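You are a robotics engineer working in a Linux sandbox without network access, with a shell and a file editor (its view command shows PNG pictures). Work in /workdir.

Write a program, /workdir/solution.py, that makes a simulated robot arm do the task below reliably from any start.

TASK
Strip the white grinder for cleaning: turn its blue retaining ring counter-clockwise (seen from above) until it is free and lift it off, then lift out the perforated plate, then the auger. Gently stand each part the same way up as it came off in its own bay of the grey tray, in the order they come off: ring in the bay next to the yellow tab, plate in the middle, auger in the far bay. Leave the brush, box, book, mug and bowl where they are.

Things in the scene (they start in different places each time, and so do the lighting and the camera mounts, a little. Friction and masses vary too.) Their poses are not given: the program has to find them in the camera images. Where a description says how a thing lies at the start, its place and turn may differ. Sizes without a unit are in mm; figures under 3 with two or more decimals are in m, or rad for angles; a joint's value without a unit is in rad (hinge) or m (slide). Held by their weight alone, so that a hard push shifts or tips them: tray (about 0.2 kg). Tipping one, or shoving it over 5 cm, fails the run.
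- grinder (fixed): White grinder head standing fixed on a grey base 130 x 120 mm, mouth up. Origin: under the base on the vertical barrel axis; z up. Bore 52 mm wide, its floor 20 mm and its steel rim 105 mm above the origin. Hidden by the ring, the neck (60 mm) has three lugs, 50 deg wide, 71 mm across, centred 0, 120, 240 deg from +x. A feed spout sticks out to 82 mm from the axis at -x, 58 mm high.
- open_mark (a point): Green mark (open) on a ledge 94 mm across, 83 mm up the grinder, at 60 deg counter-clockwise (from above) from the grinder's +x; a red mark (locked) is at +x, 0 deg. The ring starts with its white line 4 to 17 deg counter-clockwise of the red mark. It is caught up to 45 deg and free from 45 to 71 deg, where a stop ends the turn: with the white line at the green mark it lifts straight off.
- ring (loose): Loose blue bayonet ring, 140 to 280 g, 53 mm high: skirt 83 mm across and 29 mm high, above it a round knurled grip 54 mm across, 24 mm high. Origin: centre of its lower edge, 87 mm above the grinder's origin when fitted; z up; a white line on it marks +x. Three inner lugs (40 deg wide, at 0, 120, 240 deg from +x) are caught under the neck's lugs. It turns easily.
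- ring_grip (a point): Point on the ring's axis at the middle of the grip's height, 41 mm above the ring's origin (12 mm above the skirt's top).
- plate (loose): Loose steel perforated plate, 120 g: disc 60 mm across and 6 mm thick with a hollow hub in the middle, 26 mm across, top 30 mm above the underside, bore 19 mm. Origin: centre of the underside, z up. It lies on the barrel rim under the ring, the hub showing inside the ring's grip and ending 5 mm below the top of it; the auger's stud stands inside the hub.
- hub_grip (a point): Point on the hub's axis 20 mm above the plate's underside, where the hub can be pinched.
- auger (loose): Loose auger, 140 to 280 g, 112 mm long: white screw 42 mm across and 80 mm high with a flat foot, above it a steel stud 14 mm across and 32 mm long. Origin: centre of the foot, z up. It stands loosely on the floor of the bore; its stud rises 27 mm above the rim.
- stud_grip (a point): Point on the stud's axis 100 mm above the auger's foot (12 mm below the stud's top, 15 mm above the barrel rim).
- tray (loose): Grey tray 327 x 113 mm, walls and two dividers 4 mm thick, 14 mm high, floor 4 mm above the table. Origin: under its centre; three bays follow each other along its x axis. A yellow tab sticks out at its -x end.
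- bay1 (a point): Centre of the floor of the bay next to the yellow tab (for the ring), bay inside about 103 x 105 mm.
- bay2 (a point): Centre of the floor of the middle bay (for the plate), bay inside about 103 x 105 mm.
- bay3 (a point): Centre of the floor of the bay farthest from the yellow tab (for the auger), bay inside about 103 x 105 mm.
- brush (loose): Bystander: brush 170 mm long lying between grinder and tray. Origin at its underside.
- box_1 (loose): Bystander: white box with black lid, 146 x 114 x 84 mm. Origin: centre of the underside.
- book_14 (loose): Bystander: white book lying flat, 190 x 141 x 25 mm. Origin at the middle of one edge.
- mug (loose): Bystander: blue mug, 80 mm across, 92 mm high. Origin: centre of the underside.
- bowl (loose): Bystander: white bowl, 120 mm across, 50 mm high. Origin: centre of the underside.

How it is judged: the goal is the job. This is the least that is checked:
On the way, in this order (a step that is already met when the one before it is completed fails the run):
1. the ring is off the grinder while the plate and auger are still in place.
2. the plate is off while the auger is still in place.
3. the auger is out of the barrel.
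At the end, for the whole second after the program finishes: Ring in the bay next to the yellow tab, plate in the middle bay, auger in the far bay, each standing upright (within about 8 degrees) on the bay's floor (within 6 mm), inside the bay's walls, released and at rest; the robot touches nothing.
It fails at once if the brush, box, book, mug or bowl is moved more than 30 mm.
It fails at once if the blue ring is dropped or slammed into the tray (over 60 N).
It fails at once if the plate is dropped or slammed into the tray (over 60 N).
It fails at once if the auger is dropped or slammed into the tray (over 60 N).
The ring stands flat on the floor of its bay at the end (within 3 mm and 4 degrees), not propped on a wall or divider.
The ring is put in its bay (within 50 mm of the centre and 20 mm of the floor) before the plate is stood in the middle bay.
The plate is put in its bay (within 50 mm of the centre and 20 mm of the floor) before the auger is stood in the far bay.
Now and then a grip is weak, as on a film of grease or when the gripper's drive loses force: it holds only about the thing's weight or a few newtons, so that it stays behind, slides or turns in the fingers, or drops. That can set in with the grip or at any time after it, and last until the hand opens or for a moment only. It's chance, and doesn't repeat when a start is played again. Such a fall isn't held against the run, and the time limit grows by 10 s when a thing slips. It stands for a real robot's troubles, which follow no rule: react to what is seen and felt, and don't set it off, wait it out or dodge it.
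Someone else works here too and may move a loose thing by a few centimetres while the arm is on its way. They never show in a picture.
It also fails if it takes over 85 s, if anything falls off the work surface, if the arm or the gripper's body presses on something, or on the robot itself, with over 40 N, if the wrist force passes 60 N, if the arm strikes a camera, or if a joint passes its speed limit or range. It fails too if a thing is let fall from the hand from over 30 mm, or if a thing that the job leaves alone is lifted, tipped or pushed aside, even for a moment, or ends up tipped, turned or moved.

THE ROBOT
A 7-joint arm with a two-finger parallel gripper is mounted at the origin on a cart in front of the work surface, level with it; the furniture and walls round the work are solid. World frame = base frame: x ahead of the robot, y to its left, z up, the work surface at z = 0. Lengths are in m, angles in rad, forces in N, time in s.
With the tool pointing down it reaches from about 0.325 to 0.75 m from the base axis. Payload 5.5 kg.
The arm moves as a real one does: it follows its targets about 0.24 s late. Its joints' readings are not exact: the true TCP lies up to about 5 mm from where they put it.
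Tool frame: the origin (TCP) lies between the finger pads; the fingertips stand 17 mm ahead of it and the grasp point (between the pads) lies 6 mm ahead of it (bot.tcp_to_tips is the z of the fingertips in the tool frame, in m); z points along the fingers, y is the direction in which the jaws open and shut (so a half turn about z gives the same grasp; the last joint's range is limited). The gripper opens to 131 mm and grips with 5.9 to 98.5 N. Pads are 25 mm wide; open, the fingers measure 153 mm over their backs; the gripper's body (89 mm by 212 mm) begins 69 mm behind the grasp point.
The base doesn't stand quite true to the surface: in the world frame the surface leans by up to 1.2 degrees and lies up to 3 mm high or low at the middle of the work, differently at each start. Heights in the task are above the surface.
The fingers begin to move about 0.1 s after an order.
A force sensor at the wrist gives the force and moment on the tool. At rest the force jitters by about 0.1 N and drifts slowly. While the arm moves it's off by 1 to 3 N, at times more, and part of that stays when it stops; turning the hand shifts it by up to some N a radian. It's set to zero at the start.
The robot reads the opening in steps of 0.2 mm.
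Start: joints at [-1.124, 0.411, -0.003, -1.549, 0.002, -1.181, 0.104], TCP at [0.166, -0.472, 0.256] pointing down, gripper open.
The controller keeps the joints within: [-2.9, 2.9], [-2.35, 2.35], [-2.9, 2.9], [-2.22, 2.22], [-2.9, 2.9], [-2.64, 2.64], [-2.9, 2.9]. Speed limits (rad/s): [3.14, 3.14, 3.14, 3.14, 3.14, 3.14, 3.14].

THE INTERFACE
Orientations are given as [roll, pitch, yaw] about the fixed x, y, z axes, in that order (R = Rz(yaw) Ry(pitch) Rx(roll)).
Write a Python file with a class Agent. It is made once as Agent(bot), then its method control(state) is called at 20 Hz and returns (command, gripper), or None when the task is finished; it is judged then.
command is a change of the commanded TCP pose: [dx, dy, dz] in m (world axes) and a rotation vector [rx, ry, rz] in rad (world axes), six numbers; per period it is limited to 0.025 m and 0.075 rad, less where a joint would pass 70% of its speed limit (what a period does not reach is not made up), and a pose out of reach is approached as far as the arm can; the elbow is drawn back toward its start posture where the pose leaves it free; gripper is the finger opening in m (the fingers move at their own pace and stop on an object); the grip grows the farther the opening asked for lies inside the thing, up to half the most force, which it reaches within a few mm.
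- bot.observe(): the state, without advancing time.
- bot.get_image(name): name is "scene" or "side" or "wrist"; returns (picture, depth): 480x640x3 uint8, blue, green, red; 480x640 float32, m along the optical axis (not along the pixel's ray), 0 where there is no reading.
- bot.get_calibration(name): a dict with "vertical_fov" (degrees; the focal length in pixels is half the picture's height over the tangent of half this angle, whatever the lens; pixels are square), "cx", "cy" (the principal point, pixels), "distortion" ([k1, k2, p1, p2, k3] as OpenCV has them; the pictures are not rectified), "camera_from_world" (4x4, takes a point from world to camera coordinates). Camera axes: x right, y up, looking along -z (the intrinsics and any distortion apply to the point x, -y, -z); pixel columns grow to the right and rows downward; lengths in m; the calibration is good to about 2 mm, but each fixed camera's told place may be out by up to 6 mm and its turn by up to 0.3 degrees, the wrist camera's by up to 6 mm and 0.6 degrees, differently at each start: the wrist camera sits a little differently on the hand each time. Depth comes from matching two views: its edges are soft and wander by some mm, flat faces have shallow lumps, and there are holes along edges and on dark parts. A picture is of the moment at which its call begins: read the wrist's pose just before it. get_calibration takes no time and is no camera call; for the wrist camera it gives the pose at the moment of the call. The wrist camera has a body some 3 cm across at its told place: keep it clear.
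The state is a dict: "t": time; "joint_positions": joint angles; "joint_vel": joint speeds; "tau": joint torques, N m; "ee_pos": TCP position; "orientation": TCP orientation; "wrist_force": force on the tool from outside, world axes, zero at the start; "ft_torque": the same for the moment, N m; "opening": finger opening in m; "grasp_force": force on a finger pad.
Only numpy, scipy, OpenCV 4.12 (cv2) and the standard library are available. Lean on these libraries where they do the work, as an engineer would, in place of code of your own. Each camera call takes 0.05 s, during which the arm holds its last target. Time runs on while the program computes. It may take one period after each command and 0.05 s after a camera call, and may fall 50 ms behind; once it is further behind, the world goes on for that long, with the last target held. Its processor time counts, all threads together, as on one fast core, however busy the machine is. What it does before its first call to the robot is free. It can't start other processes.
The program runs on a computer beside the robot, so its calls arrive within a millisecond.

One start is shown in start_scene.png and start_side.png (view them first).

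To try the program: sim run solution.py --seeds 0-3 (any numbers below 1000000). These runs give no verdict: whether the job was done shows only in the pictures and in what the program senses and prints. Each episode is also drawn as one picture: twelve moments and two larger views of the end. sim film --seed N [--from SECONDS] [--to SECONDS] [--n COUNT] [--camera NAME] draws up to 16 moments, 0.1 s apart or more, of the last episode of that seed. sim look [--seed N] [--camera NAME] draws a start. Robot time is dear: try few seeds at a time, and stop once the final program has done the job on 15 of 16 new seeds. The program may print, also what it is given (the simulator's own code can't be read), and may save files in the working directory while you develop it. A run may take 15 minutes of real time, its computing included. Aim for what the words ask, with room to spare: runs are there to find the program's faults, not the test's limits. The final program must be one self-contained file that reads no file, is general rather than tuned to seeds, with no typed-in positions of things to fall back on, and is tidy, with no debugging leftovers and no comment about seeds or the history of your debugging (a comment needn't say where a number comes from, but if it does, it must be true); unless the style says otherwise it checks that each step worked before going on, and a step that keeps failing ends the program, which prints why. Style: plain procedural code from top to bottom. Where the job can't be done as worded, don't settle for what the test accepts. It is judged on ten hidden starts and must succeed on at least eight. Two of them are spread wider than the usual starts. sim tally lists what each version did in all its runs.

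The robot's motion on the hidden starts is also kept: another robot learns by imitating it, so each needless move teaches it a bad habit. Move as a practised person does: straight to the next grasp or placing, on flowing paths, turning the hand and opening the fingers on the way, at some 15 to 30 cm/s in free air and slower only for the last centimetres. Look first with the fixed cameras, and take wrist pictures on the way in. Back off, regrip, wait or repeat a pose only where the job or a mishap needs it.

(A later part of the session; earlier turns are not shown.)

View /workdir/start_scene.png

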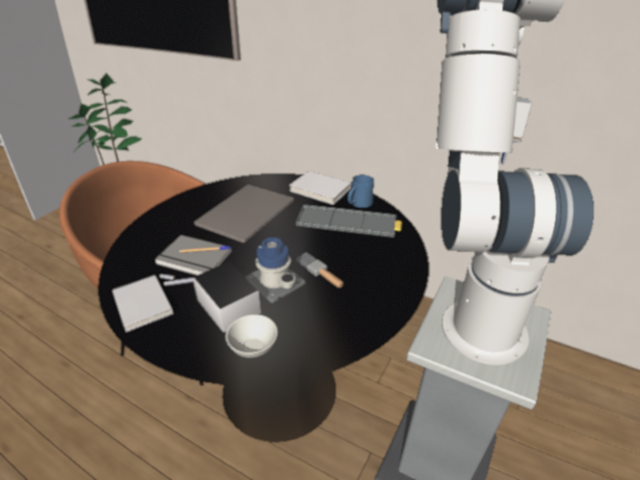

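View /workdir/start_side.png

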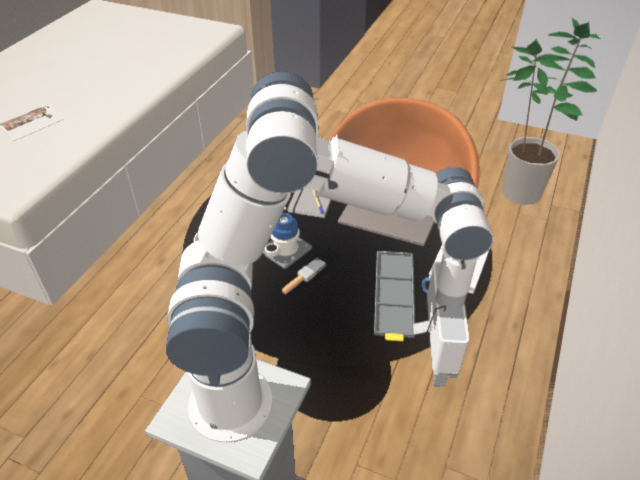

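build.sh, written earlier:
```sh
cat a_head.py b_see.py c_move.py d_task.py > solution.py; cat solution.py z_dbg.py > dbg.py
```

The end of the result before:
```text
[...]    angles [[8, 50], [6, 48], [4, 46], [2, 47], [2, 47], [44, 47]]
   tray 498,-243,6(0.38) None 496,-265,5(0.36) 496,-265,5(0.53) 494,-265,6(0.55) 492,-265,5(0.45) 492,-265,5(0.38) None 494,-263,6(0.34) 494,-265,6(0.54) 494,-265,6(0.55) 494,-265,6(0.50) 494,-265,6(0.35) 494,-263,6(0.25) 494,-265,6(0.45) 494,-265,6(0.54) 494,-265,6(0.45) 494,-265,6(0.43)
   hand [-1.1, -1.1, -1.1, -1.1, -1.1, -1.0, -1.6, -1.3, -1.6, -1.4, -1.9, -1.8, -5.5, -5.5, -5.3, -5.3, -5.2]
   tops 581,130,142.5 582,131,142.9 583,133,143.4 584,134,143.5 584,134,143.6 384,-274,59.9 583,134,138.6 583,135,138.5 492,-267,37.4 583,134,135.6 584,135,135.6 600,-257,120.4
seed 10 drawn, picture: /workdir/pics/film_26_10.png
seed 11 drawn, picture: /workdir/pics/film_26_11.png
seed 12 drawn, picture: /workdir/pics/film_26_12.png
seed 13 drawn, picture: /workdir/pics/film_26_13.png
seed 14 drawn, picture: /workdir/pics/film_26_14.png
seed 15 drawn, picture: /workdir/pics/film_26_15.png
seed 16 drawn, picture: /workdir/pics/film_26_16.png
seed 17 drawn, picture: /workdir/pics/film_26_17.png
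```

```bash
cd /workdir; cat > weak.py <<'E'
import pickle,sys,numpy as np,itertools
for n in sys.argv[1:]:
    L=pickle.load(open(f'data/{n}.pkl','rb')); o=[]
    for k,g in itertools.groupby(L['steps'],key=lambda s:(s['who'][0][:5] if s['who'] else '',round(s['sq']/4)*4) if s['grip']<s['op']-.004 and s['sq']<47 and s['sq']>0 else None):
        g=list(g)
        if k: o.append(f"{k[0]}@{g[0]['t']:.1f}+{len(g)}:{k[1]}")
    print(n,*o)
E
python3 weak.py $(grep -o 'r_[-0-9_]*' last.txt); python3 show.py r_628_-117 12.1 15.2; python3 - <<'E'
import cv2,numpy as np
t=[cv2.imread(f'/workdir/pics/film_26_{s}.png')[675:,:] for s in range(10,18)]
t=[cv2.resize(i,None,fx=.66,fy=.66,interpolation=cv2.INTER_AREA) for i in t]
cv2.imwrite('/workdir/m.png',np.vstack([np.hstack(t[i:i+2]) for i in range(0,8,2)]))
E
```

View /workdir/m.png

```text
r_488_159
r_435_51
r_555_-200
r_423_-180 unloc@4.0+1:24 unloc@4.0+1:20 unloc@4.1+10:16 carry@20.4+1:36 carry@20.4+1:16
r_628_-117 close@4.0+1:0 lift@12.6+1:20 lift@12.7+1:8 lift@12.7+3:4 carry@12.9+2:4
r_544_185
r_447_-159 lift@12.0+1:20 lift@12.1+4:8 carry@12.3+2:8
r_565_125
12.11 reach_f p 631.4 -118.0  141.5 100.5 e   0.3   -0.2   -3.5 F  -0.2    0.1   -0.4 Tz-0.00 o 55.9 sq  0
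12.16 close_o p 631.5 -118.1  139.8 100.5 e   0.1   -0.3   -1.8 F  -0.2    0.4   -0.4 Tz-0.00 o 55.9 sq  0
12.21 close_o p 631.6 -118.2  138.7 100.5 e   0.0   -0.3   -0.7 F   0.0    0.3   -0.5 Tz-0.00 o 55.9 sq  0
12.26 close_o p 631.7 -118.5  138.1 100.5 e  -0.0   -0.0   -0.1 F  -0.0    0.5   -0.2 Tz-0.01 o 50.8 sq  0
12.31 close_o p 631.7 -118.8  137.7 100.5 e  -0.1    0.3    0.2 F   0.0    0.3    0.0 Tz-0.01 o 41.5 sq  0
12.36 close_o p 631.7 -119.1  137.5 100.5 e  -0.1    0.6    0.5 F  -0.0    0.2    0.1 Tz-0.00 o 30.6 sq  0
12.41 close_o p 631.8 -119.3  137.4 100.5 e  -0.1    0.8    0.5 F  -0.6    0.6    0.9 Tz-0.00 o 24.5 sq 49
12.46 close_o p 631.8 -119.4  137.4 100.5 e  -0.2    0.9    0.6 F  -0.2    0.9    2.3 Tz 0.01 o 24.5 sq 49
12.51 lift    p 631.8 -119.6  137.4 100.4 e  -0.2    1.1    0.8 F   0.0    0.9    2.6 Tz 0.00 o 24.5 sq 49
12.56 lift    p 631.8 -119.8  137.4 100.4 e  -0.2    1.2    2.5 F   0.2    1.1    3.1 Tz-0.00 o 24.5 sq 49
12.61 lift    p 631.7 -120.0  137.3 100.4 e  -0.0    1.5    6.8 F  -0.0    0.5    1.8 Tz 0.01 o 24.7 sq 21
12.66 lift    p 631.5 -120.2  137.1 100.4 e   0.1    1.7   13.8 F   0.2    0.4    0.6 Tz 0.01 o 24.8 sq  6
12.71 lift    p 631.4 -120.4  137.2 100.4 e   0.2    1.9   22.5 F   1.0    0.3   -0.3 Tz 0.00 o 24.8 sq  5
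12.76 lift    p 629.7 -120.7  137.3 100.3 e   2.0    2.2   31.9 F   2.1    0.4   -0.1 Tz-0.01 o 24.8 sq  5
12.81 lift    p 626.7 -120.4  138.3 100.3 e   5.0    1.8   39.7 F   0.1   -0.1   -2.8 Tz-0.00 o 24.8 sq  5
12.86 carry_t p 626.0 -120.0  143.1 100.3 e   5.6    1.6   41.5 F   1.0    1.4   -3.1 Tz-0.00 o 24.8 sq  5
12.91 carry_t p 627.7 -119.8  151.7 100.4 e   3.3    2.8   37.0 F  -0.5    1.3   -1.1 Tz-0.01 o 24.7 sq  5
12.96 carry_t p 629.9 -120.0  161.3 100.4 e  -0.2    6.2   29.0 F   0.4    0.5    0.8 Tz-0.00 o 21.8 sq  0
13.01 open_fr p 631.0 -120.2  170.0 100.3 e  -1.4    6.5   20.2 F  -0.2    1.1    0.4 Tz 0.01 o 19.4 sq  0
13.06 open_fr p 631.3 -119.8  176.8 100.3 e  -1.7    6.1   13.4 F  -0.7    0.4    0.2 Tz-0.01 o 18.5 sq  0
13.11 open_fr p 631.0 -119.2  181.5 100.3 e  -1.3    5.4    8.7 F   0.2    0.7    1.2 Tz-0.00 o 23.6 sq  0
13.16 open_fr p 630.3 -118.9  184.4 100.3 e  -0.7    5.2    5.8 F   0.3    0.8    0.8 Tz 0.00 o 33.0 sq  0
13.21 look_fo p 629.7 -118.9  186.0 100.2 e   0.1    5.1    4.2 F  -0.1    0.3    0.4 Tz-0.00 o 43.9 sq  0
13.26 look_fo p 629.2 -118.7  186.9 100.2 e   1.0    4.0    3.4 F  -0.1    0.2    0.1 Tz-0.01 o 51.7 sq  0
13.31 look_fo p 629.0 -118.1  187.4 100.2 e   2.1    2.0    2.9 F  -0.3   -0.2   -0.0 Tz-0.01 o 54.6 sq  0
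13.36 look_fo p 629.1 -117.5  187.8 100.3 e   2.9   -0.1    2.5 F  -0.3    0.3   -0.3 Tz-0.00 o 55.4 sq  0
13.41 look_fo p 629.5 -117.0  188.1 100.3 e   3.0   -1.4    2.1 F  -0.5    0.4   -0.4 Tz-0.01 o 55.8 sq  0
13.46 look_fo p 630.2 -116.8  188.8 100.3 e   2.5   -1.7    1.4 F  -0.2   -0.5   -0.3 Tz-0.00 o 55.9 sq  0
13.51 look_fo p 631.2 -116.4  189.8 100.3 e   1.4   -2.1    0.4 F  -0.6   -0.4    0.3 Tz-0.00 o 55.9 sq  0
13.51    #18 find_top [ 0.6296 -0.119   0.1408]
13.61 reach_f p 633.0 -115.8  191.2 100.4 e  -0.3   -2.7   -1.4 F   0.3    0.3   -0.0 Tz 0.00 o 55.9 sq  0
13.66 reach_f p 633.2 -116.3  191.5 100.5 e  -0.6   -2.2   -4.3 F  -0.1    0.3   -0.0 Tz 0.00 o 55.9 sq  0
13.71 reach_f p 633.3 -117.1  191.8 100.5 e  -0.7   -1.4   -9.8 F   0.2   -0.3   -0.2 Tz 0.00 o 55.9 sq  0
13.76 reach_f p 633.2 -117.9  191.7 100.4 e  -0.6   -0.6  -16.0 F  -0.5   -0.1    0.4 Tz-0.00 o 55.9 sq  0
13.76    #19 find_top [ 0.6296 -0.119   0.1409]
13.86 reach_f p 634.8 -118.6  188.4 100.4 e  -2.3    0.1  -22.6 F   0.5   -1.2    0.6 Tz-0.01 o 55.9 sq  0
13.91 reach_f p 635.4 -118.4  184.7 100.4 e  -3.3   -0.2  -22.9 F   1.0   -0.1    0.6 Tz-0.00 o 55.9 sq  0
13.96 reach_f p 635.1 -118.0  180.0 100.5 e  -4.0   -0.8  -22.2 F   0.8    0.2    0.5 Tz-0.01 o 55.9 sq  0
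14.01 reach_f p 634.5 -117.3  174.2 100.5 e  -4.3   -1.6  -20.5 F   0.5    0.6    0.0 Tz-0.00 o 55.9 sq  0
14.06 reach_f p 633.7 -116.7  168.5 100.6 e  -4.0   -2.3  -18.8 F   0.6    1.4   -0.9 Tz-0.00 o 55.9 sq  0
14.11 reach_f p 632.9 -116.8  163.4 100.6 e  -3.2   -2.2  -17.7 F   0.3    1.0   -0.7 Tz-0.01 o 55.9 sq  0
14.11    #20 find_top [ 0.6291 -0.119   0.1409]
14.21 reach_f p 631.1 -119.5  155.2 100.4 e  -1.4    0.5  -15.6 F   0.3    0.2   -0.9 Tz-0.00 o 55.9 sq  0
14.26 reach_f p 630.3 -120.6  151.6 100.4 e  -0.7    1.6  -13.4 F   0.3    0.4   -0.2 Tz-0.01 o 55.9 sq  0
14.31 reach_f p 630.1 -121.0  148.5 100.4 e  -0.7    1.9  -10.6 F   0.5   -0.0   -0.3 Tz-0.01 o 55.9 sq  0
14.36 reach_f p 630.0 -121.2  145.3 100.3 e  -0.7    2.2   -7.4 F   0.2    0.4   -0.4 Tz 0.00 o 55.9 sq  0
14.41 reach_f p 629.4 -121.6  142.3 100.3 e  -0.2    2.6   -4.4 F   0.2    0.2   -0.4 Tz-0.01 o 55.9 sq  0
14.46 reach_f p 628.9 -121.8  140.3 100.3 e   0.2    2.8   -2.4 F  -0.7   -0.2   -0.5 Tz-0.01 o 55.9 sq  0
14.51 reach_f p 628.9 -121.7  139.1 100.3 e   0.3    2.7   -1.2 F  -0.4    0.1   -0.5 Tz-0.02 o 55.9 sq  0
14.56 reach_f p 629.0 -121.3  138.5 100.3 e   0.2    2.3   -0.6 F  -0.3    0.0   -0.7 Tz-0.00 o 55.9 sq  0
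14.61 reach_f p 629.1 -121.0  138.2 100.4 e   0.0    1.9   -0.2 F  -0.1    0.0   -0.3 Tz-0.00 o 55.9 sq  0
14.66 close_o p 629.2 -120.7  138.0 100.4 e  -0.0    1.7   -0.1 F  -0.0   -0.0   -0.2 Tz-0.01 o 55.9 sq  0
14.71 close_o p 629.2 -120.5  137.8 100.4 e  -0.1    1.5    0.1 F  -0.2   -0.1    0.1 Tz-0.00 o 55.9 sq  0
14.76 close_o p 629.2 -120.4  137.7 100.4 e  -0.0    1.4    0.3 F  -0.1   -0.1    0.0 Tz 0.00 o 50.8 sq  0
14.81 close_o p 629.1 -120.3  137.5 100.4 e   0.0    1.3    0.4 F  -0.1    0.1   -0.1 Tz-0.01 o 41.5 sq  0
14.86 close_o p 629.1 -120.3  137.4 100.4 e   0.1    1.3    0.5 F   0.0    0.1   -0.1 Tz 0.00 o 30.6 sq  0
14.91 close_o p 629.2 -120.2  137.4 100.5 e  -0.0    1.2    0.5 F  -0.2    0.1   -0.2 Tz-0.00 o 24.3 sq 49
14.96 close_o p 629.2 -120.2  137.4 100.5 e  -0.1    1.2    0.5 F   0.2    0.1    0.6 Tz-0.00 o 24.3 sq 49
15.01 lift    p 629.2 -120.2  137.4 100.5 e  -0.1    1.2    0.8 F   0.4    0.2    0.7 Tz-0.00 o 24.3 sq 49
15.06 lift    p 629.2 -120.2  137.4 100.5 e  -0.1    1.2    2.5 F   0.5   -0.0    0.8 Tz-0.00 o 24.3 sq 49
15.11 lift    p 629.2 -120.2  137.4 100.5 e  -0.1    1.2    6.6 F   0.6    0.1    0.9 Tz-0.00 o 24.3 sq 49
15.16 lift    p 629.2 -120.2  137.4 100.5 e  -0.1    1.2   13.4 F   0.5    0.1    0.9 Tz 0.00 o 24.3 sq 49
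[-0.0012  0.0003  0.0008 -0.002  -0.0001 -0.0001]
```

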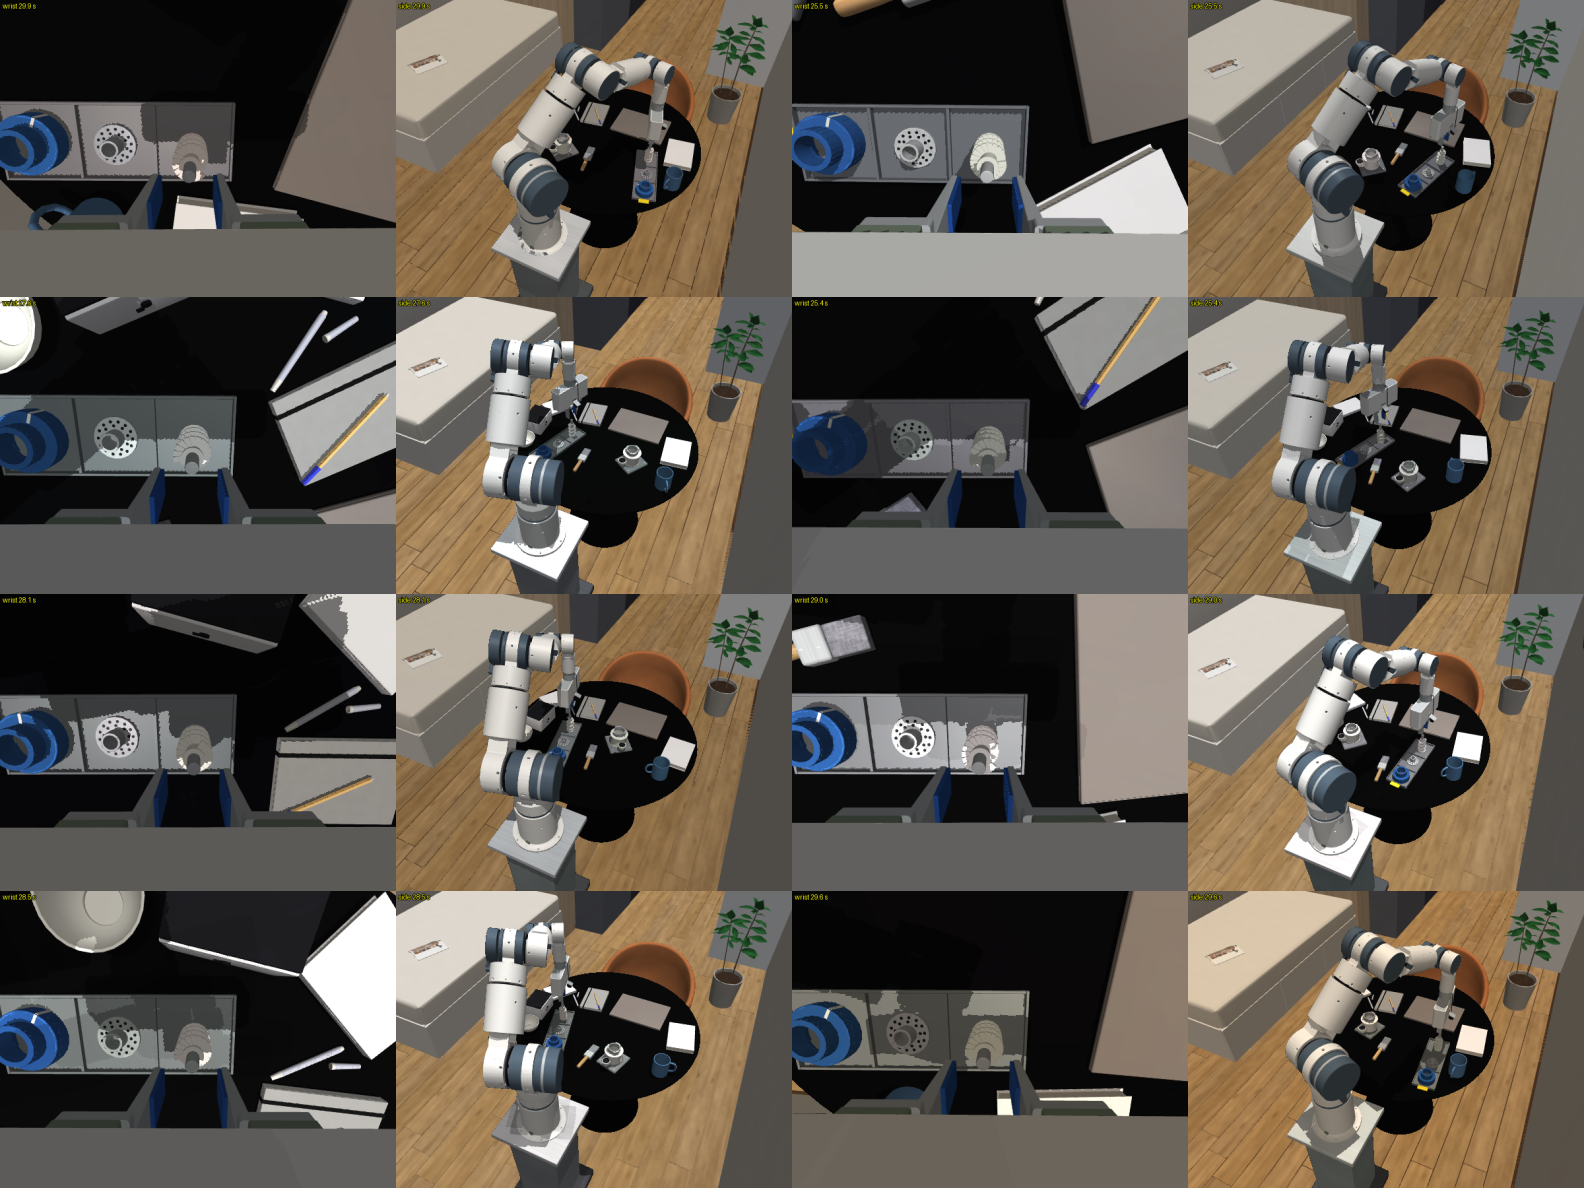

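```bash
cd /workdir; cat > t7.py <<'E'
from ld import *
import sys
exec(open('solution.py').read())
L,P,r=load(sys.argv[1]); out=[]
ev=[e for e in L['ev'] if e[2]=='find_tray']; g=ev[-1][3]
for k in map(int,sys.argv[2:]):
    w=pic(r,*P[ev[k][1]]); im=w.image.copy(); TRAY_MATCH=0; t=find_tray(w,g); print(t); drawtray(w,t,im)
    m,_=tray_maps(w,g.xy,.24,.002)
    out.append(np.hstack([im,cv2.resize(((m*[.5,1,1]+[.5,0,0])*255).astype(np.uint8),(480,480))]))
cv2.imwrite('m.png',np.vstack(out))
E
python3 t7.py r_544_185 5 7 11 13
```

View /workdir/m.png

```text
namespace(xy=array([ 0.51688498, -0.16829591]), yaw=np.float64(-0.13962634015954656), plane=array([-0.00155555, -0.01722277,  0.00785034]), score=np.float32(0.39196664))
namespace(xy=array([ 0.5207001 , -0.16866215]), yaw=np.float64(-0.11170107212763725), plane=array([-0.00113471, -0.01762035,  0.0089707 ]), score=np.float32(0.29512355))
namespace(xy=array([ 0.52683594, -0.16728205]), yaw=np.float64(-0.11170107212763725), plane=array([-0.00143232, -0.01723708,  0.00809578]), score=np.float32(0.3475843))
namespace(xy=array([ 0.51431063, -0.17205464]), yaw=np.float64(-0.09773843811168259), plane=array([-0.00052073, -0.016463  ,  0.00881363]), score=np.float32(0.23478708))
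```

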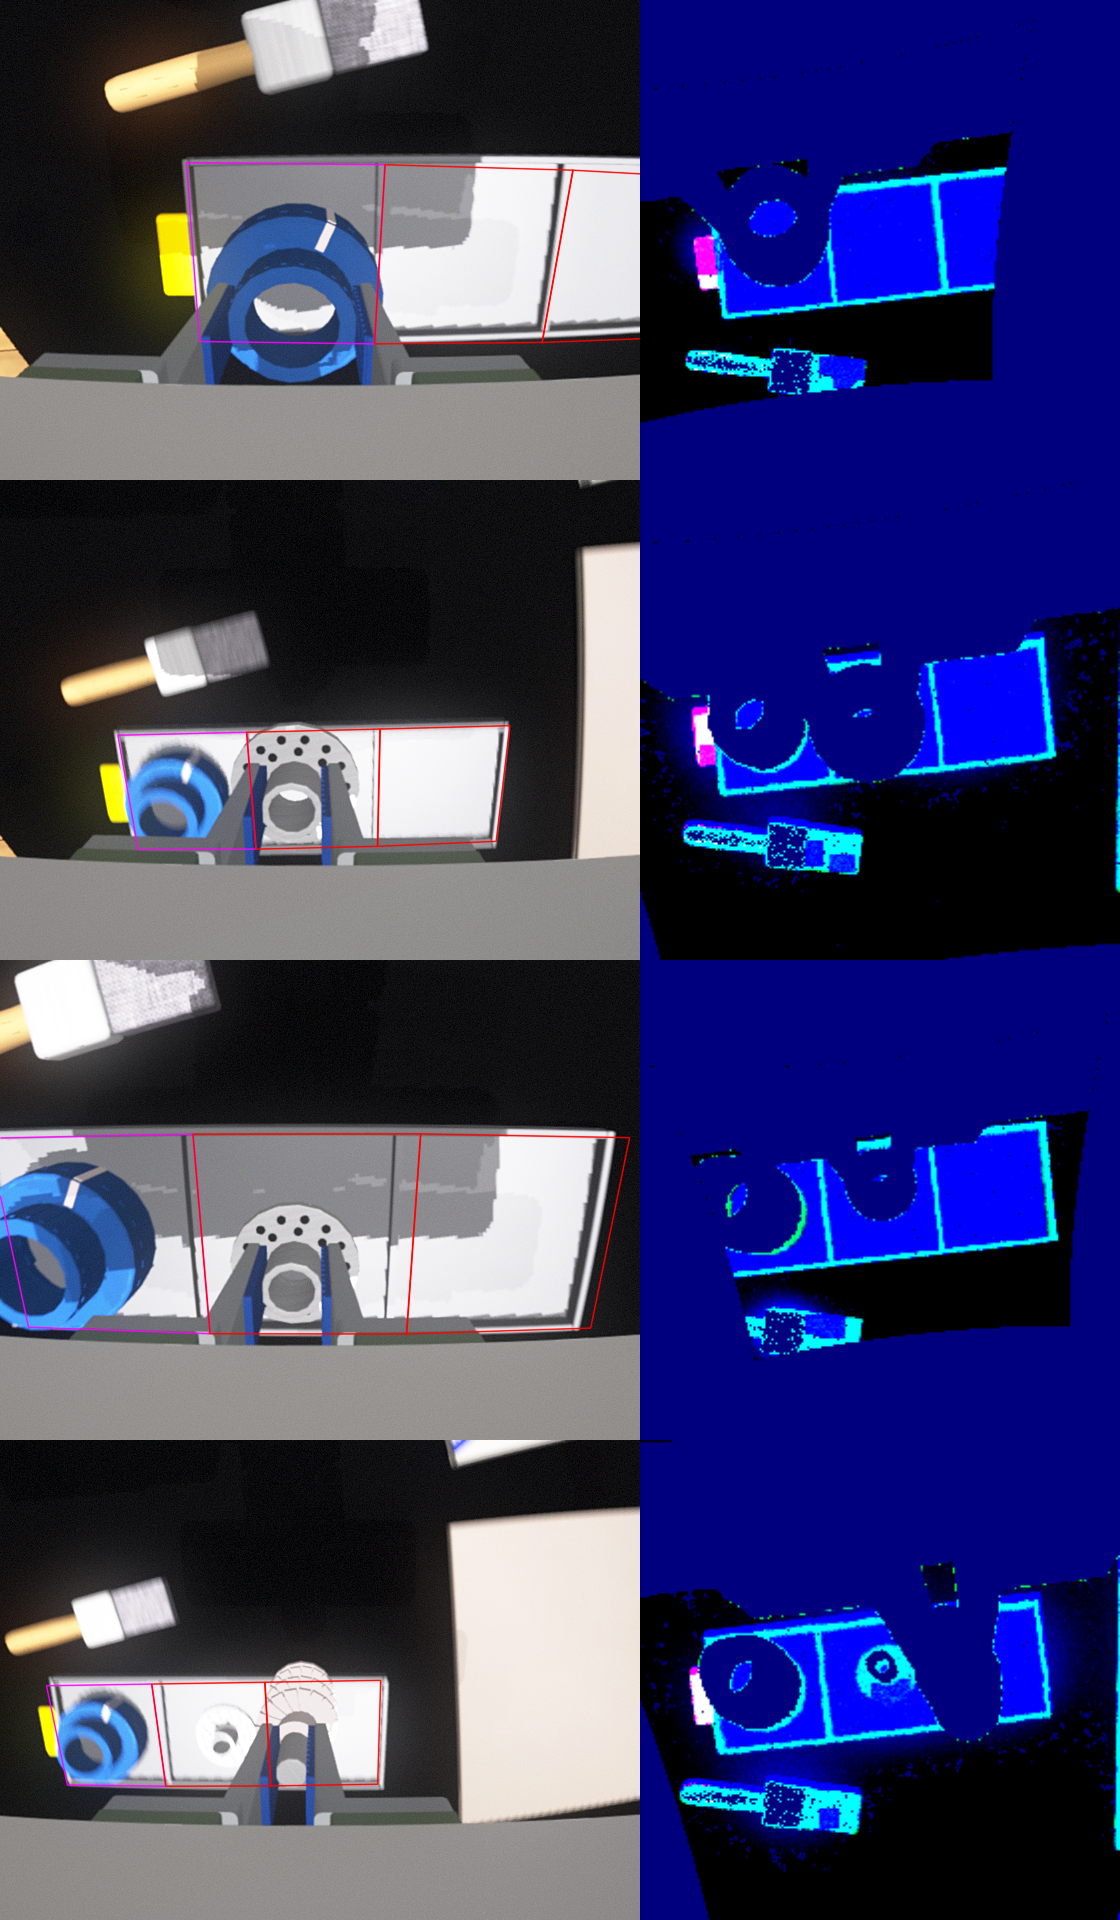

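```bash
cd /workdir; python3 - <<'E'
s=open('b_see.py').read()
a=s.index("def tray_maps"); b=s.index("def match_tray")
s=s[:a]+'''def tray_maps(view, centre, half, cell):
    """Maps from above of what is light, ridged and yellow (zero where hidden), and the table's plane."""
    x, y = grid(half, half, 3 * cell)
    colour, points = sample(view, centre[0] + x, centre[1] + y, 0.0)
    low = abs(points[..., 2]) < 0.035
    if low.sum() < 100:
        return None, None
    dark = low & (colour[..., 1] <= np.percentile(colour[low, 1], 25))
    plane, black = fit_plane(points[dark]), np.percentile(colour[dark, 1], 90)

    x, y = np.array(grid(half, half, cell)) + centre[:, None, None]
    colour, points = sample(view, x, y, plane[0] * x + plane[1] * y + plane[2] + TRAY_RIM - 0.002)
    blue, green, red = np.moveaxis(colour.astype(np.float32), -1, 0)
    height = points[..., 2] - points[..., :2] @ plane[:2] - plane[2]
    hole = np.isnan(height) & (green < black + 10) & (colour.max(-1) > 0)
    shown = (abs(height - 0.005) < 0.014) | hole
    light = np.clip((green - black - 35) / 20, -1, 1) * shown
    height = np.where(shown, np.nan_to_num(height), TRAY_FLOOR).astype(np.float32)
    kernel = np.ones((2 * round(0.007 / cell) + 1,) * 2, np.uint8)
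    ridge = cv2.morphologyEx(np.maximum(height, TRAY_FLOOR), cv2.MORPH_TOPHAT, kernel)
    yellow = shown & (green > 0.8 * red) & (blue < 0.65 * green) & (green > 80)
    return np.dstack([light, np.clip(ridge / 0.004 - 0.4, 0, 1), yellow]).astype(np.float32), plane


'''+s[b:]
s=s.replace("    for lean, count in ((0, 1), (0.45, 5), (1.57, 6), (2.3, 3), (np.pi, 1)):","    for lean, count in ((0, 1), (0.45, 5), (1.57, 6)) + (() if part is AUGER else ((2.3, 3), (np.pi, 1))):")
open('b_see.py','w').write(s)
E
sh build.sh; cat > t8.py <<'E'
from ld import *
import sys,glob,os
exec(open('solution.py').read())
TRAY_MATCH=0; rng=np.random.default_rng(0)
for f in sorted(glob.glob('data/r_*.pkl')):
    n=os.path.basename(f)[:-4]; L,P,r=load(n)
    ev=[e for e in L['ev'] if e[2]=='find_tray']; g=[e[3] for e in ev if e[3]][-1]; o=[]
    for e in ev[:18]:
        if P[e[1]][0]!='wrist':
            t=find_tray(pic(r,*P[e[1]]),None)
        else:
            a=rng.uniform(0,7); t=find_tray(pic(r,*P[e[1]]),Record(xy=g.xy+.045*heading(a),yaw=g.yaw+rng.uniform(-.2,.2)))
        o.append('None' if t is None else '%d,%d,%d(%.2f)'%(*np.round((t.xy-g.xy)*1000),round(np.degrees(t.yaw-g.yaw)),t.score))
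    print(n,*o)
E
python3 t8.py; python3 t5.py | grep auger
```

```text
r_423_-180 None 0,2,0(0.57) 1,2,0(0.62) 1,3,0(0.56) 1,4,0(0.47) 0,4,0(0.39) -1,0,0(0.39) 0,2,1(0.66) -1,2,0(0.58) 0,2,1(0.55) 0,2,0(0.45) -1,1,0(0.42) -1,2,1(0.63) 0,0,0(0.57) -1,1,0(0.47) -1,1,1(0.43)
r_435_51 -10,3,0(0.08) 3,4,0(0.36) 2,3,0(0.46) 0,3,0(0.54) 0,3,0(0.55) -1,5,-1(0.45) 4,6,-1(0.27) 1,3,0(0.49) 0,3,0(0.57) -1,2,0(0.58) 0,4,-1(0.48) 4,3,0(0.43) 2,2,0(0.52) 0,0,-1(0.56) -1,0,-1(0.50) 0,1,-1(0.45)
r_443_-186 15,-34,0(0.28) -1,1,0(0.40) -1,1,0(0.69) 0,2,0(0.57) 0,3,-1(0.52) -1,5,-1(0.42) -2,0,0(0.36) -1,1,-1(0.67) 1,0,-1(0.59) 0,2,-1(0.58) 1,2,-1(0.44) -1,0,0(0.40) 0,0,0(0.64) -1,1,0(0.57) 0,1,0(0.48) 0,-1,0(0.44)
r_447_-159 None -21,5,-1(0.27) -1,4,-1(0.57) 0,5,-1(0.50) 0,4,-1(0.52) -1,5,-1(0.40) -2,5,-1(0.36) -2,3,-1(0.38) -1,3,-1(0.61) -1,3,-1(0.56) 0,3,-1(0.52) 0,4,0(0.48) -1,2,-1(0.58) 0,2,-1(0.59) 1,2,-1(0.53) 1,3,0(0.44) 0,3,-1(0.39)
r_488_159 -3,9,1(0.27) 0,9,-1(0.25) 0,4,0(0.37) -2,4,0(0.54) -3,4,0(0.59) -3,5,-1(0.47) -2,6,0(0.40) 0,8,-1(0.18) -1,6,0(0.39) -2,2,-1(0.57) -2,2,0(0.58) -1,3,-1(0.53) 0,4,-1(0.37) 0,5,0(0.26) 0,4,0(0.46) 0,1,0(0.55) 0,3,0(0.48) 1,2,0(0.45)
r_508_170 -5,11,-1(0.53) 1,7,-1(0.35) -1,6,-1(0.45) -3,5,-1(0.56) -2,4,-1(0.52) -1,5,-1(0.43) 1,8,-1(0.20) -1,6,-1(0.41) -1,3,-1(0.58) 0,3,-1(0.58) -1,4,-1(0.56) 2,6,0(0.28) 0,4,0(0.48) -1,2,-1(0.56) 0,3,0(0.48) 1,3,-1(0.44)
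r_538_-105 None -5,4,0(0.45) -2,4,0(0.59) -2,6,0(0.58) -3,6,-1(0.50) -3,6,-1(0.41) -3,3,0(0.65) -6,2,0(0.29) -4,1,0(0.28) -5,3,0(0.42) -2,3,0(0.66) -2,4,0(0.57) -2,3,0(0.57) -3,5,-1(0.43) -3,1,0(0.62) -2,1,0(0.63) -1,1,-1(0.57) -1,3,0(0.48)
r_544_185 -62,18,12(0.03) 2,7,-1(0.32) 1,6,-1(0.35) 2,5,-1(0.55) 1,5,-1(0.52) 0,6,-1(0.43) 4,5,0(0.13) 3,4,-1(0.35) 1,3,-1(0.52) 1,4,-1(0.55) 0,4,-1(0.52) 2,6,-1(0.37) 3,5,-1(0.26) 1,3,-1(0.32) 2,2,-1(0.47) 1,1,-1(0.50) 2,1,-1(0.45) 2,2,-1(0.42)
r_548_-119 300,-358,93(0.15) 0,4,0(0.44) 1,5,0(0.58) 2,6,0(0.54) 0,6,0(0.53) 1,6,0(0.42) -1,3,0(0.33) 0,3,0(0.61) 0,5,0(0.55) 1,4,0(0.55) 0,5,0(0.50) 0,2,0(0.37) 1,2,-1(0.61) 1,2,0(0.53) 1,4,0(0.44) 2,3,0(0.44)
r_551_170 -13,23,0(0.48) -15,15,-1(0.29) -14,12,-1(0.36) -16,13,-1(0.55) 1,4,-1(0.56) 1,4,-1(0.45) -1,5,-1(0.40) 2,6,-1(0.21) 2,5,-1(0.45) 1,3,-1(0.58) 0,3,-1(0.59) -1,5,-1(0.53) 3,4,0(0.36) 1,3,0(0.51) 1,2,-1(0.57) 0,2,-1(0.49) -1,2,-1(0.44)
r_555_-200 None -1,-1,0(0.51) 0,0,-1(0.66) 1,2,-1(0.58) 1,3,0(0.51) 1,3,0(0.42) -2,1,0(0.39) 0,1,-1(0.65) 0,2,0(0.57) 0,1,-1(0.54) 2,1,0(0.41) 0,-1,0(0.29) -1,-1,0(0.57) 0,-1,0(0.57) 0,0,0(0.47) 1,0,0(0.43)
r_565_125 -7,-2,0(0.16) 1,7,-1(0.16) -1,3,-1(0.38) -1,1,-1(0.55) -2,0,0(0.57) -1,1,0(0.45) -2,1,-1(0.39) -1,5,0(0.17) 0,2,0(0.35) -1,1,0(0.56) -2,-1,0(0.57) -2,0,0(0.52) -1,2,0(0.36) 2,3,0(0.25) 1,2,0(0.46) 0,-1,0(0.55) 0,-1,0(0.45) 0,-1,0(0.44)
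r_621_65 -39,-63,13(0.01) 2,3,1(0.27) 0,3,0(0.45) -1,4,1(0.64) -2,5,1(0.62) -2,5,0(0.32) -1,5,0(0.48) -1,6,1(0.40) 2,4,1(0.15) 0,4,1(0.33) -3,1,1(0.62) 2,3,1(0.28) 0,0,1(0.47) -3,-1,0(0.59) -1,-1,1(0.52) -1,0,0(0.52) -1,1,0(0.51) -1,1,0(0.51)
r_628_-117 None -3,2,-1(0.53) -1,3,-1(0.63) -1,4,0(0.53) -2,5,-1(0.49) -3,6,-1(0.38) -2,1,-1(0.37) -1,2,-1(0.62) -2,3,-1(0.56) -1,3,-1(0.53) -1,4,-1(0.47) -4,1,-1(0.36) -2,1,-1(0.58) -2,2,-1(0.53) 0,2,-1(0.47) 0,2,0(0.43)
[find_stray 15ms] [fit_part 172ms] auger [0.5962 0.2098 0.124 ] 1508 (array([0.5964, 0.2072, 0.1243]), array([0.0054, 0.0114, 0.9999])) True
[find_stray 9ms] [fit_part 164ms] auger [ 0.6261 -0.2287  0.1233] 1511 (array([ 0.6263, -0.2307,  0.1236]), array([-0.0109,  0.0177,  0.9998])) True
[find_stray 18ms] [fit_part 174ms] auger [ 0.659  -0.1331  0.1271] 1421 (array([ 0.6578, -0.1358,  0.1273]), array([-0.0107, -0.0005,  0.9999])) True
[find_stray 11ms] [fit_part 161ms] auger [0.5971 0.1329 0.1165] 1599 (array([0.5959, 0.1305, 0.1167]), array([-0.0092,  0.0066,  0.9999])) True
```

```bash
cd /workdir; python3 - <<'E'
import pickle,numpy as np
from scipy.optimize import least_squares
from scipy.spatial.transform import Rotation as R
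S=[s for n in('r_621_65','r_488_159') for s in pickle.load(open(f'data/{n}.pkl','rb'))['steps'][::10]]
def fk(q,p,sg):
    M=np.eye(3); x=np.zeros(3)
    for i,(a,l) in enumerate(zip(q,[p[0],p[1],0,p[2],0,p[3],0])):
        M=M@R.from_rotvec(np.array([0,0,a] if i%2==0 else [0,a*sg[i//2],0])).as_matrix(); x=x+M@[0,0,l]
    return x
import itertools
for sg in itertools.product((1,-1),repeat=3):
    r=least_squares(lambda p:np.concatenate([fk(s['q'],p,sg)-s['pose'][:3] for s in S[::4]]),[.3,.4,.4,.3])
    if r.fun.std()<.02: print(sg,r.x,r.fun.std())
s=open('d_task.py').read()
a=s.index("def plan_regrip"); b=s.index("# ---------------------------------------------------------------- the job")
s=s[:a]+'''def leaning_pose(point, back, yaw):
    """The TCP at a point, with the hand leaning along the direction "back" from it."""
    ahead, left = back[:2] @ heading(yaw), back[:2] @ heading(yaw + np.pi / 2)
    bearing = np.arctan2(point[1], point[0])
    return np.r_[point, -np.arcsin(left), np.arctan2(ahead, back[2]), bearing + wrap(yaw - bearing)]


def hand_fits(obstacles, pose, width):
    """Whether the arm reaches a pose, and the open hand and its camera are clear on the way in."""
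    wrist = pose[:3] - HAND_LENGTH * tool_axes(pose)[:, 2]
    if not INNER_REACH < np.hypot(*wrist[:2]) < OUTER_REACH:
        return False
    if abs(pose[5] - np.arctan2(pose[1], pose[0])) > WRIST_RANGE - abs(pose[3:5]).max() / 2:
        return False
    x, y, z = ((obstacles - pose[:3]) @ tool_axes(pose)).T
    outward = abs(y) - width / 2
    fingers = (abs(x) < 0.015) & (outward > 0) & (outward < CLEARANCE / 2 + 0.012) & (z < TIPS)
    body = (abs(x) < 0.05) & (abs(y) < 0.112) & (z < -0.057)
    camera = (x > 0) & (x < 0.115) & (abs(y) < 0.035) & (z < -0.135)
    return np.count_nonzero(fingers | body | camera) < 8


def stub_grips(part, top, axis, yaw):
    """Poses that grip a fallen part's stub, each with the pitch at which the part then hangs upright."""
    lean, toward = np.arccos(axis[2]), np.arctan2(axis[1], axis[0])
    if lean < 0.7:
        point = top - (part.bite - TIPS) * axis
        return [(leaning_pose(point, axis, yaw + turn), 0.0) for turn in sorted(np.arange(-3, 3.1, 0.2), key=abs)]
    if part is not AUGER:
        raise GiveUp(f"the {part.name} has fallen over, so that its grip can't be reached")
    # The hand leans toward the stud with the camera uppermost, and afterwards the other way.
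    backs = [(np.r_[np.sin(tilt) * heading(toward), np.cos(tilt)], tilt) for tilt in (lean / 2, lean / 2 - 0.15)]
    return [(leaning_pose(top - 0.010 * axis + 0.007 * back, back, toward + np.pi), lean - tilt)
            for back, tilt in backs]


def grip_at(robot, part, pose):
    """Go to a pose along the fingers' direction and close them. Returns whether the part is held."""
    before = pose[:3] - 0.04 * tool_axes(pose)[:, 2]
    robot.grip = part.width + CLEARANCE
    yield from follow(robot, move(robot, LIFT_SPEED, xy=before[:2], tilt=pose[3:5], yaw=pose[5]) - 0.2)
    for speed, goal, wait in ((LIFT_SPEED, before, -0.1), (LANDING_SPEED, pose, 0.35)):
        if not (yield from follow(robot, move(robot, speed, xy=goal[:2], z=goal[2]) + wait)):
            print(f"{part.name}: the hand ran into something on the way down")
            return False
    if not (yield from close_on(robot, part)):
        print(f"{part.name}: it is not between the fingers")
        return False
    return True


def find_open_spot(scene, obstacles, ground, near):
    """The nearest place and heading on bare table in which a lying auger could be stood up."""
    bare = cKDTree(scene.points[(abs(scene.points[..., 2]) < 0.005) & (scene.image.max(-1) < 80)][:, :2])
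    taken = cKDTree(obstacles[:, :2])
    along, across = np.reshape(grid(0.075, 0.045, 0.015), (2, -1, 1))
    spots = [(radius * heading(bearing), bearing + side) for radius in np.arange(0.38, 0.62, 0.02)
             for bearing in np.arange(-0.8, 0.8, 0.06) for side in (-np.pi / 2, np.pi / 2)]
    for xy, toward in sorted(spots, key=lambda spot: np.linalg.norm(spot[0] - near)):
        patch = xy + along * heading(toward) + across * heading(toward + np.pi / 2)
        if bare.query(patch)[0].max() < 0.018 and taken.query(patch)[0].min() > 0.005:
            axis = np.r_[heading(toward), 0]
            top = np.r_[xy, ground + AUGER.radius] + axis * AUGER.height / 2
            if hand_fits(obstacles, stub_grips(AUGER, top, axis, 0)[0][0], AUGER.width + 0.02):
                return top, axis
    raise GiveUp("there is no bare patch of table on which to stand the auger up")


def lay_auger_in_the_open(robot, world, scene, obstacles, top, axis):
    """Take the lying auger by its screw and lay it down where its stud can be reached."""
    screw = Record(**{**vars(AUGER), "width": 2 * AUGER.radius})
    new_top, new_axis = find_open_spot(scene, obstacles, world.grinder.z, top[:2])
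    up = np.array([0, 0, 1]) - axis[2] * axis
    up /= np.linalg.norm(up)
    toward, new_toward = np.arctan2(axis[1], axis[0]), np.arctan2(new_axis[1], new_axis[0])
    options = [(leaning_pose(top - down * axis + 0.004 * up, up, toward + flip),
                leaning_pose(new_top - down * new_axis + [0, 0, 0.004], np.array([0, 0, 1]), new_toward + flip))
               for down in (0.07, 0.085, 0.05) for flip in (0, np.pi)]
    options = [poses for poses in options if all(hand_fits(obstacles, pose, screw.width) for pose in poses)]
    if not options:
        raise GiveUp("there is no room for the hand round the fallen auger")
    grip, place = min(options, key=lambda poses: abs(poses[0][5] - robot.pose[5]))

    if not (yield from grip_at(robot, screw, grip)):
        return
    if not (yield from lift(robot, screw, world.grinder.z + RIM_HEIGHT + 0.05)):
        return
    yield from follow(robot, move(robot, LIFT_SPEED, xy=place[:2], tilt=(0, 0), yaw=place[5]) - 0.2)
    yield from follow(robot, move(robot, LIFT_SPEED, z=place[2] + 0.025) - 0.15)
    yield from follow(robot, move(robot, LANDING_SPEED, z=place[2] + 0.007))
    robot.free_force = robot.force
    end = move(robot, TOUCH_SPEED, z=place[2] - 0.006)
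    while robot.time < end and robot.force[2] - robot.free_force[2] < TOUCH_FORCE:
        yield from step(robot, touching=True)
    yield from let_go(robot, screw)


def pick_up_fallen(robot, world, part, view, top, axis):
    """Pick up a fallen part and turn it upright. Returns how far it hangs below the TCP, or None."""
    ground, scene = world.grinder.z, take_picture(robot, "scene")
    close = raised_points(view, ground + 0.008)
    far = np.vstack([world.clutter, raised_points(scene, TRAY_RIM + 0.002)]) + [0, 0, ground]
    obstacles = np.vstack([close[distance_to_part(close, part, top, axis) > 0.006],
                           far[distance_to_part(far, part, top, axis) > 0.03]])
    for pose, pitch in stub_grips(part, top, axis, robot.pose[5]):
        if hand_fits(obstacles, pose, part.width):
            break
    else:
        if part is not AUGER or axis[2] > 0.5:
            raise GiveUp(f"there is no room for the hand round the fallen {part.name}")
        print("auger: its stud can't be reached here, moving it into the open")
        yield from lay_auger_in_the_open(robot, world, scene, obstacles, top, axis)
        return None
    if not (yield from grip_at(robot, part, pose)):
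        return None

    hang = (robot.pose[:3] - top) @ axis + part.height
    route = np.linspace(top[:2], bay_centre(world.tray, part)[:2], 20) - world.grinder.xy
    clear = part.clear if np.hypot(*route.T).min() < 0.16 else RING.height + TRAY_FLOOR
    if not (yield from lift(robot, part, max(ground + clear + hang, robot.pose[2]) + 0.026)):
        print(f"{part.name}: it did not come up with the hand")
        return None
    end = move(robot, LIFT_SPEED, tilt=(0, pitch))
    while pitch and robot.time < end and holding(robot, part):
        yield from step(robot)
    return hang


'''+s[b:]
s=s.replace('''    halt(robot)
    yield from open_from(robot, part)
    near =''','''    halt(robot)
    robot.grip = max(robot.grip, part.width + CLEARANCE)
    while robot.opening < robot.grip - CLEARANCE + 0.003:
        yield from step(robot)
    near =''') if False else s
s=s.replace('''    robot.grip = part.width + CLEARANCE
    deadline = robot.time + 1.5''','''    robot.grip = max(robot.grip, part.width + CLEARANCE)
    deadline = robot.time + 1.5''')
s=s.replace('''    robot.grip = 0.12
    yield from follow(robot, move(robot, LIFT_SPEED, z=SEARCH_HEIGHT) - 0.2)
''','''    yield from follow(robot, move(robot, LIFT_SPEED, z=SEARCH_HEIGHT) - 0.2)
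    robot.grip = 0.12
''')
s=s.replace("next_look, seen, bumps = arrival - 0.6,","next_look, seen, bumps = arrival - 0.65,").replace("(0.05 if away else 0.008)","(0.09 if away else 0.008)")
s=s.replace("for _ in range(TRIES):\n            if place","for _ in range(TRIES + 1):\n            if place").replace('is not in its bay after {TRIES} tries','is still not in its bay after {TRIES} more tries')
open('d_task.py','w').write(s)
E
```

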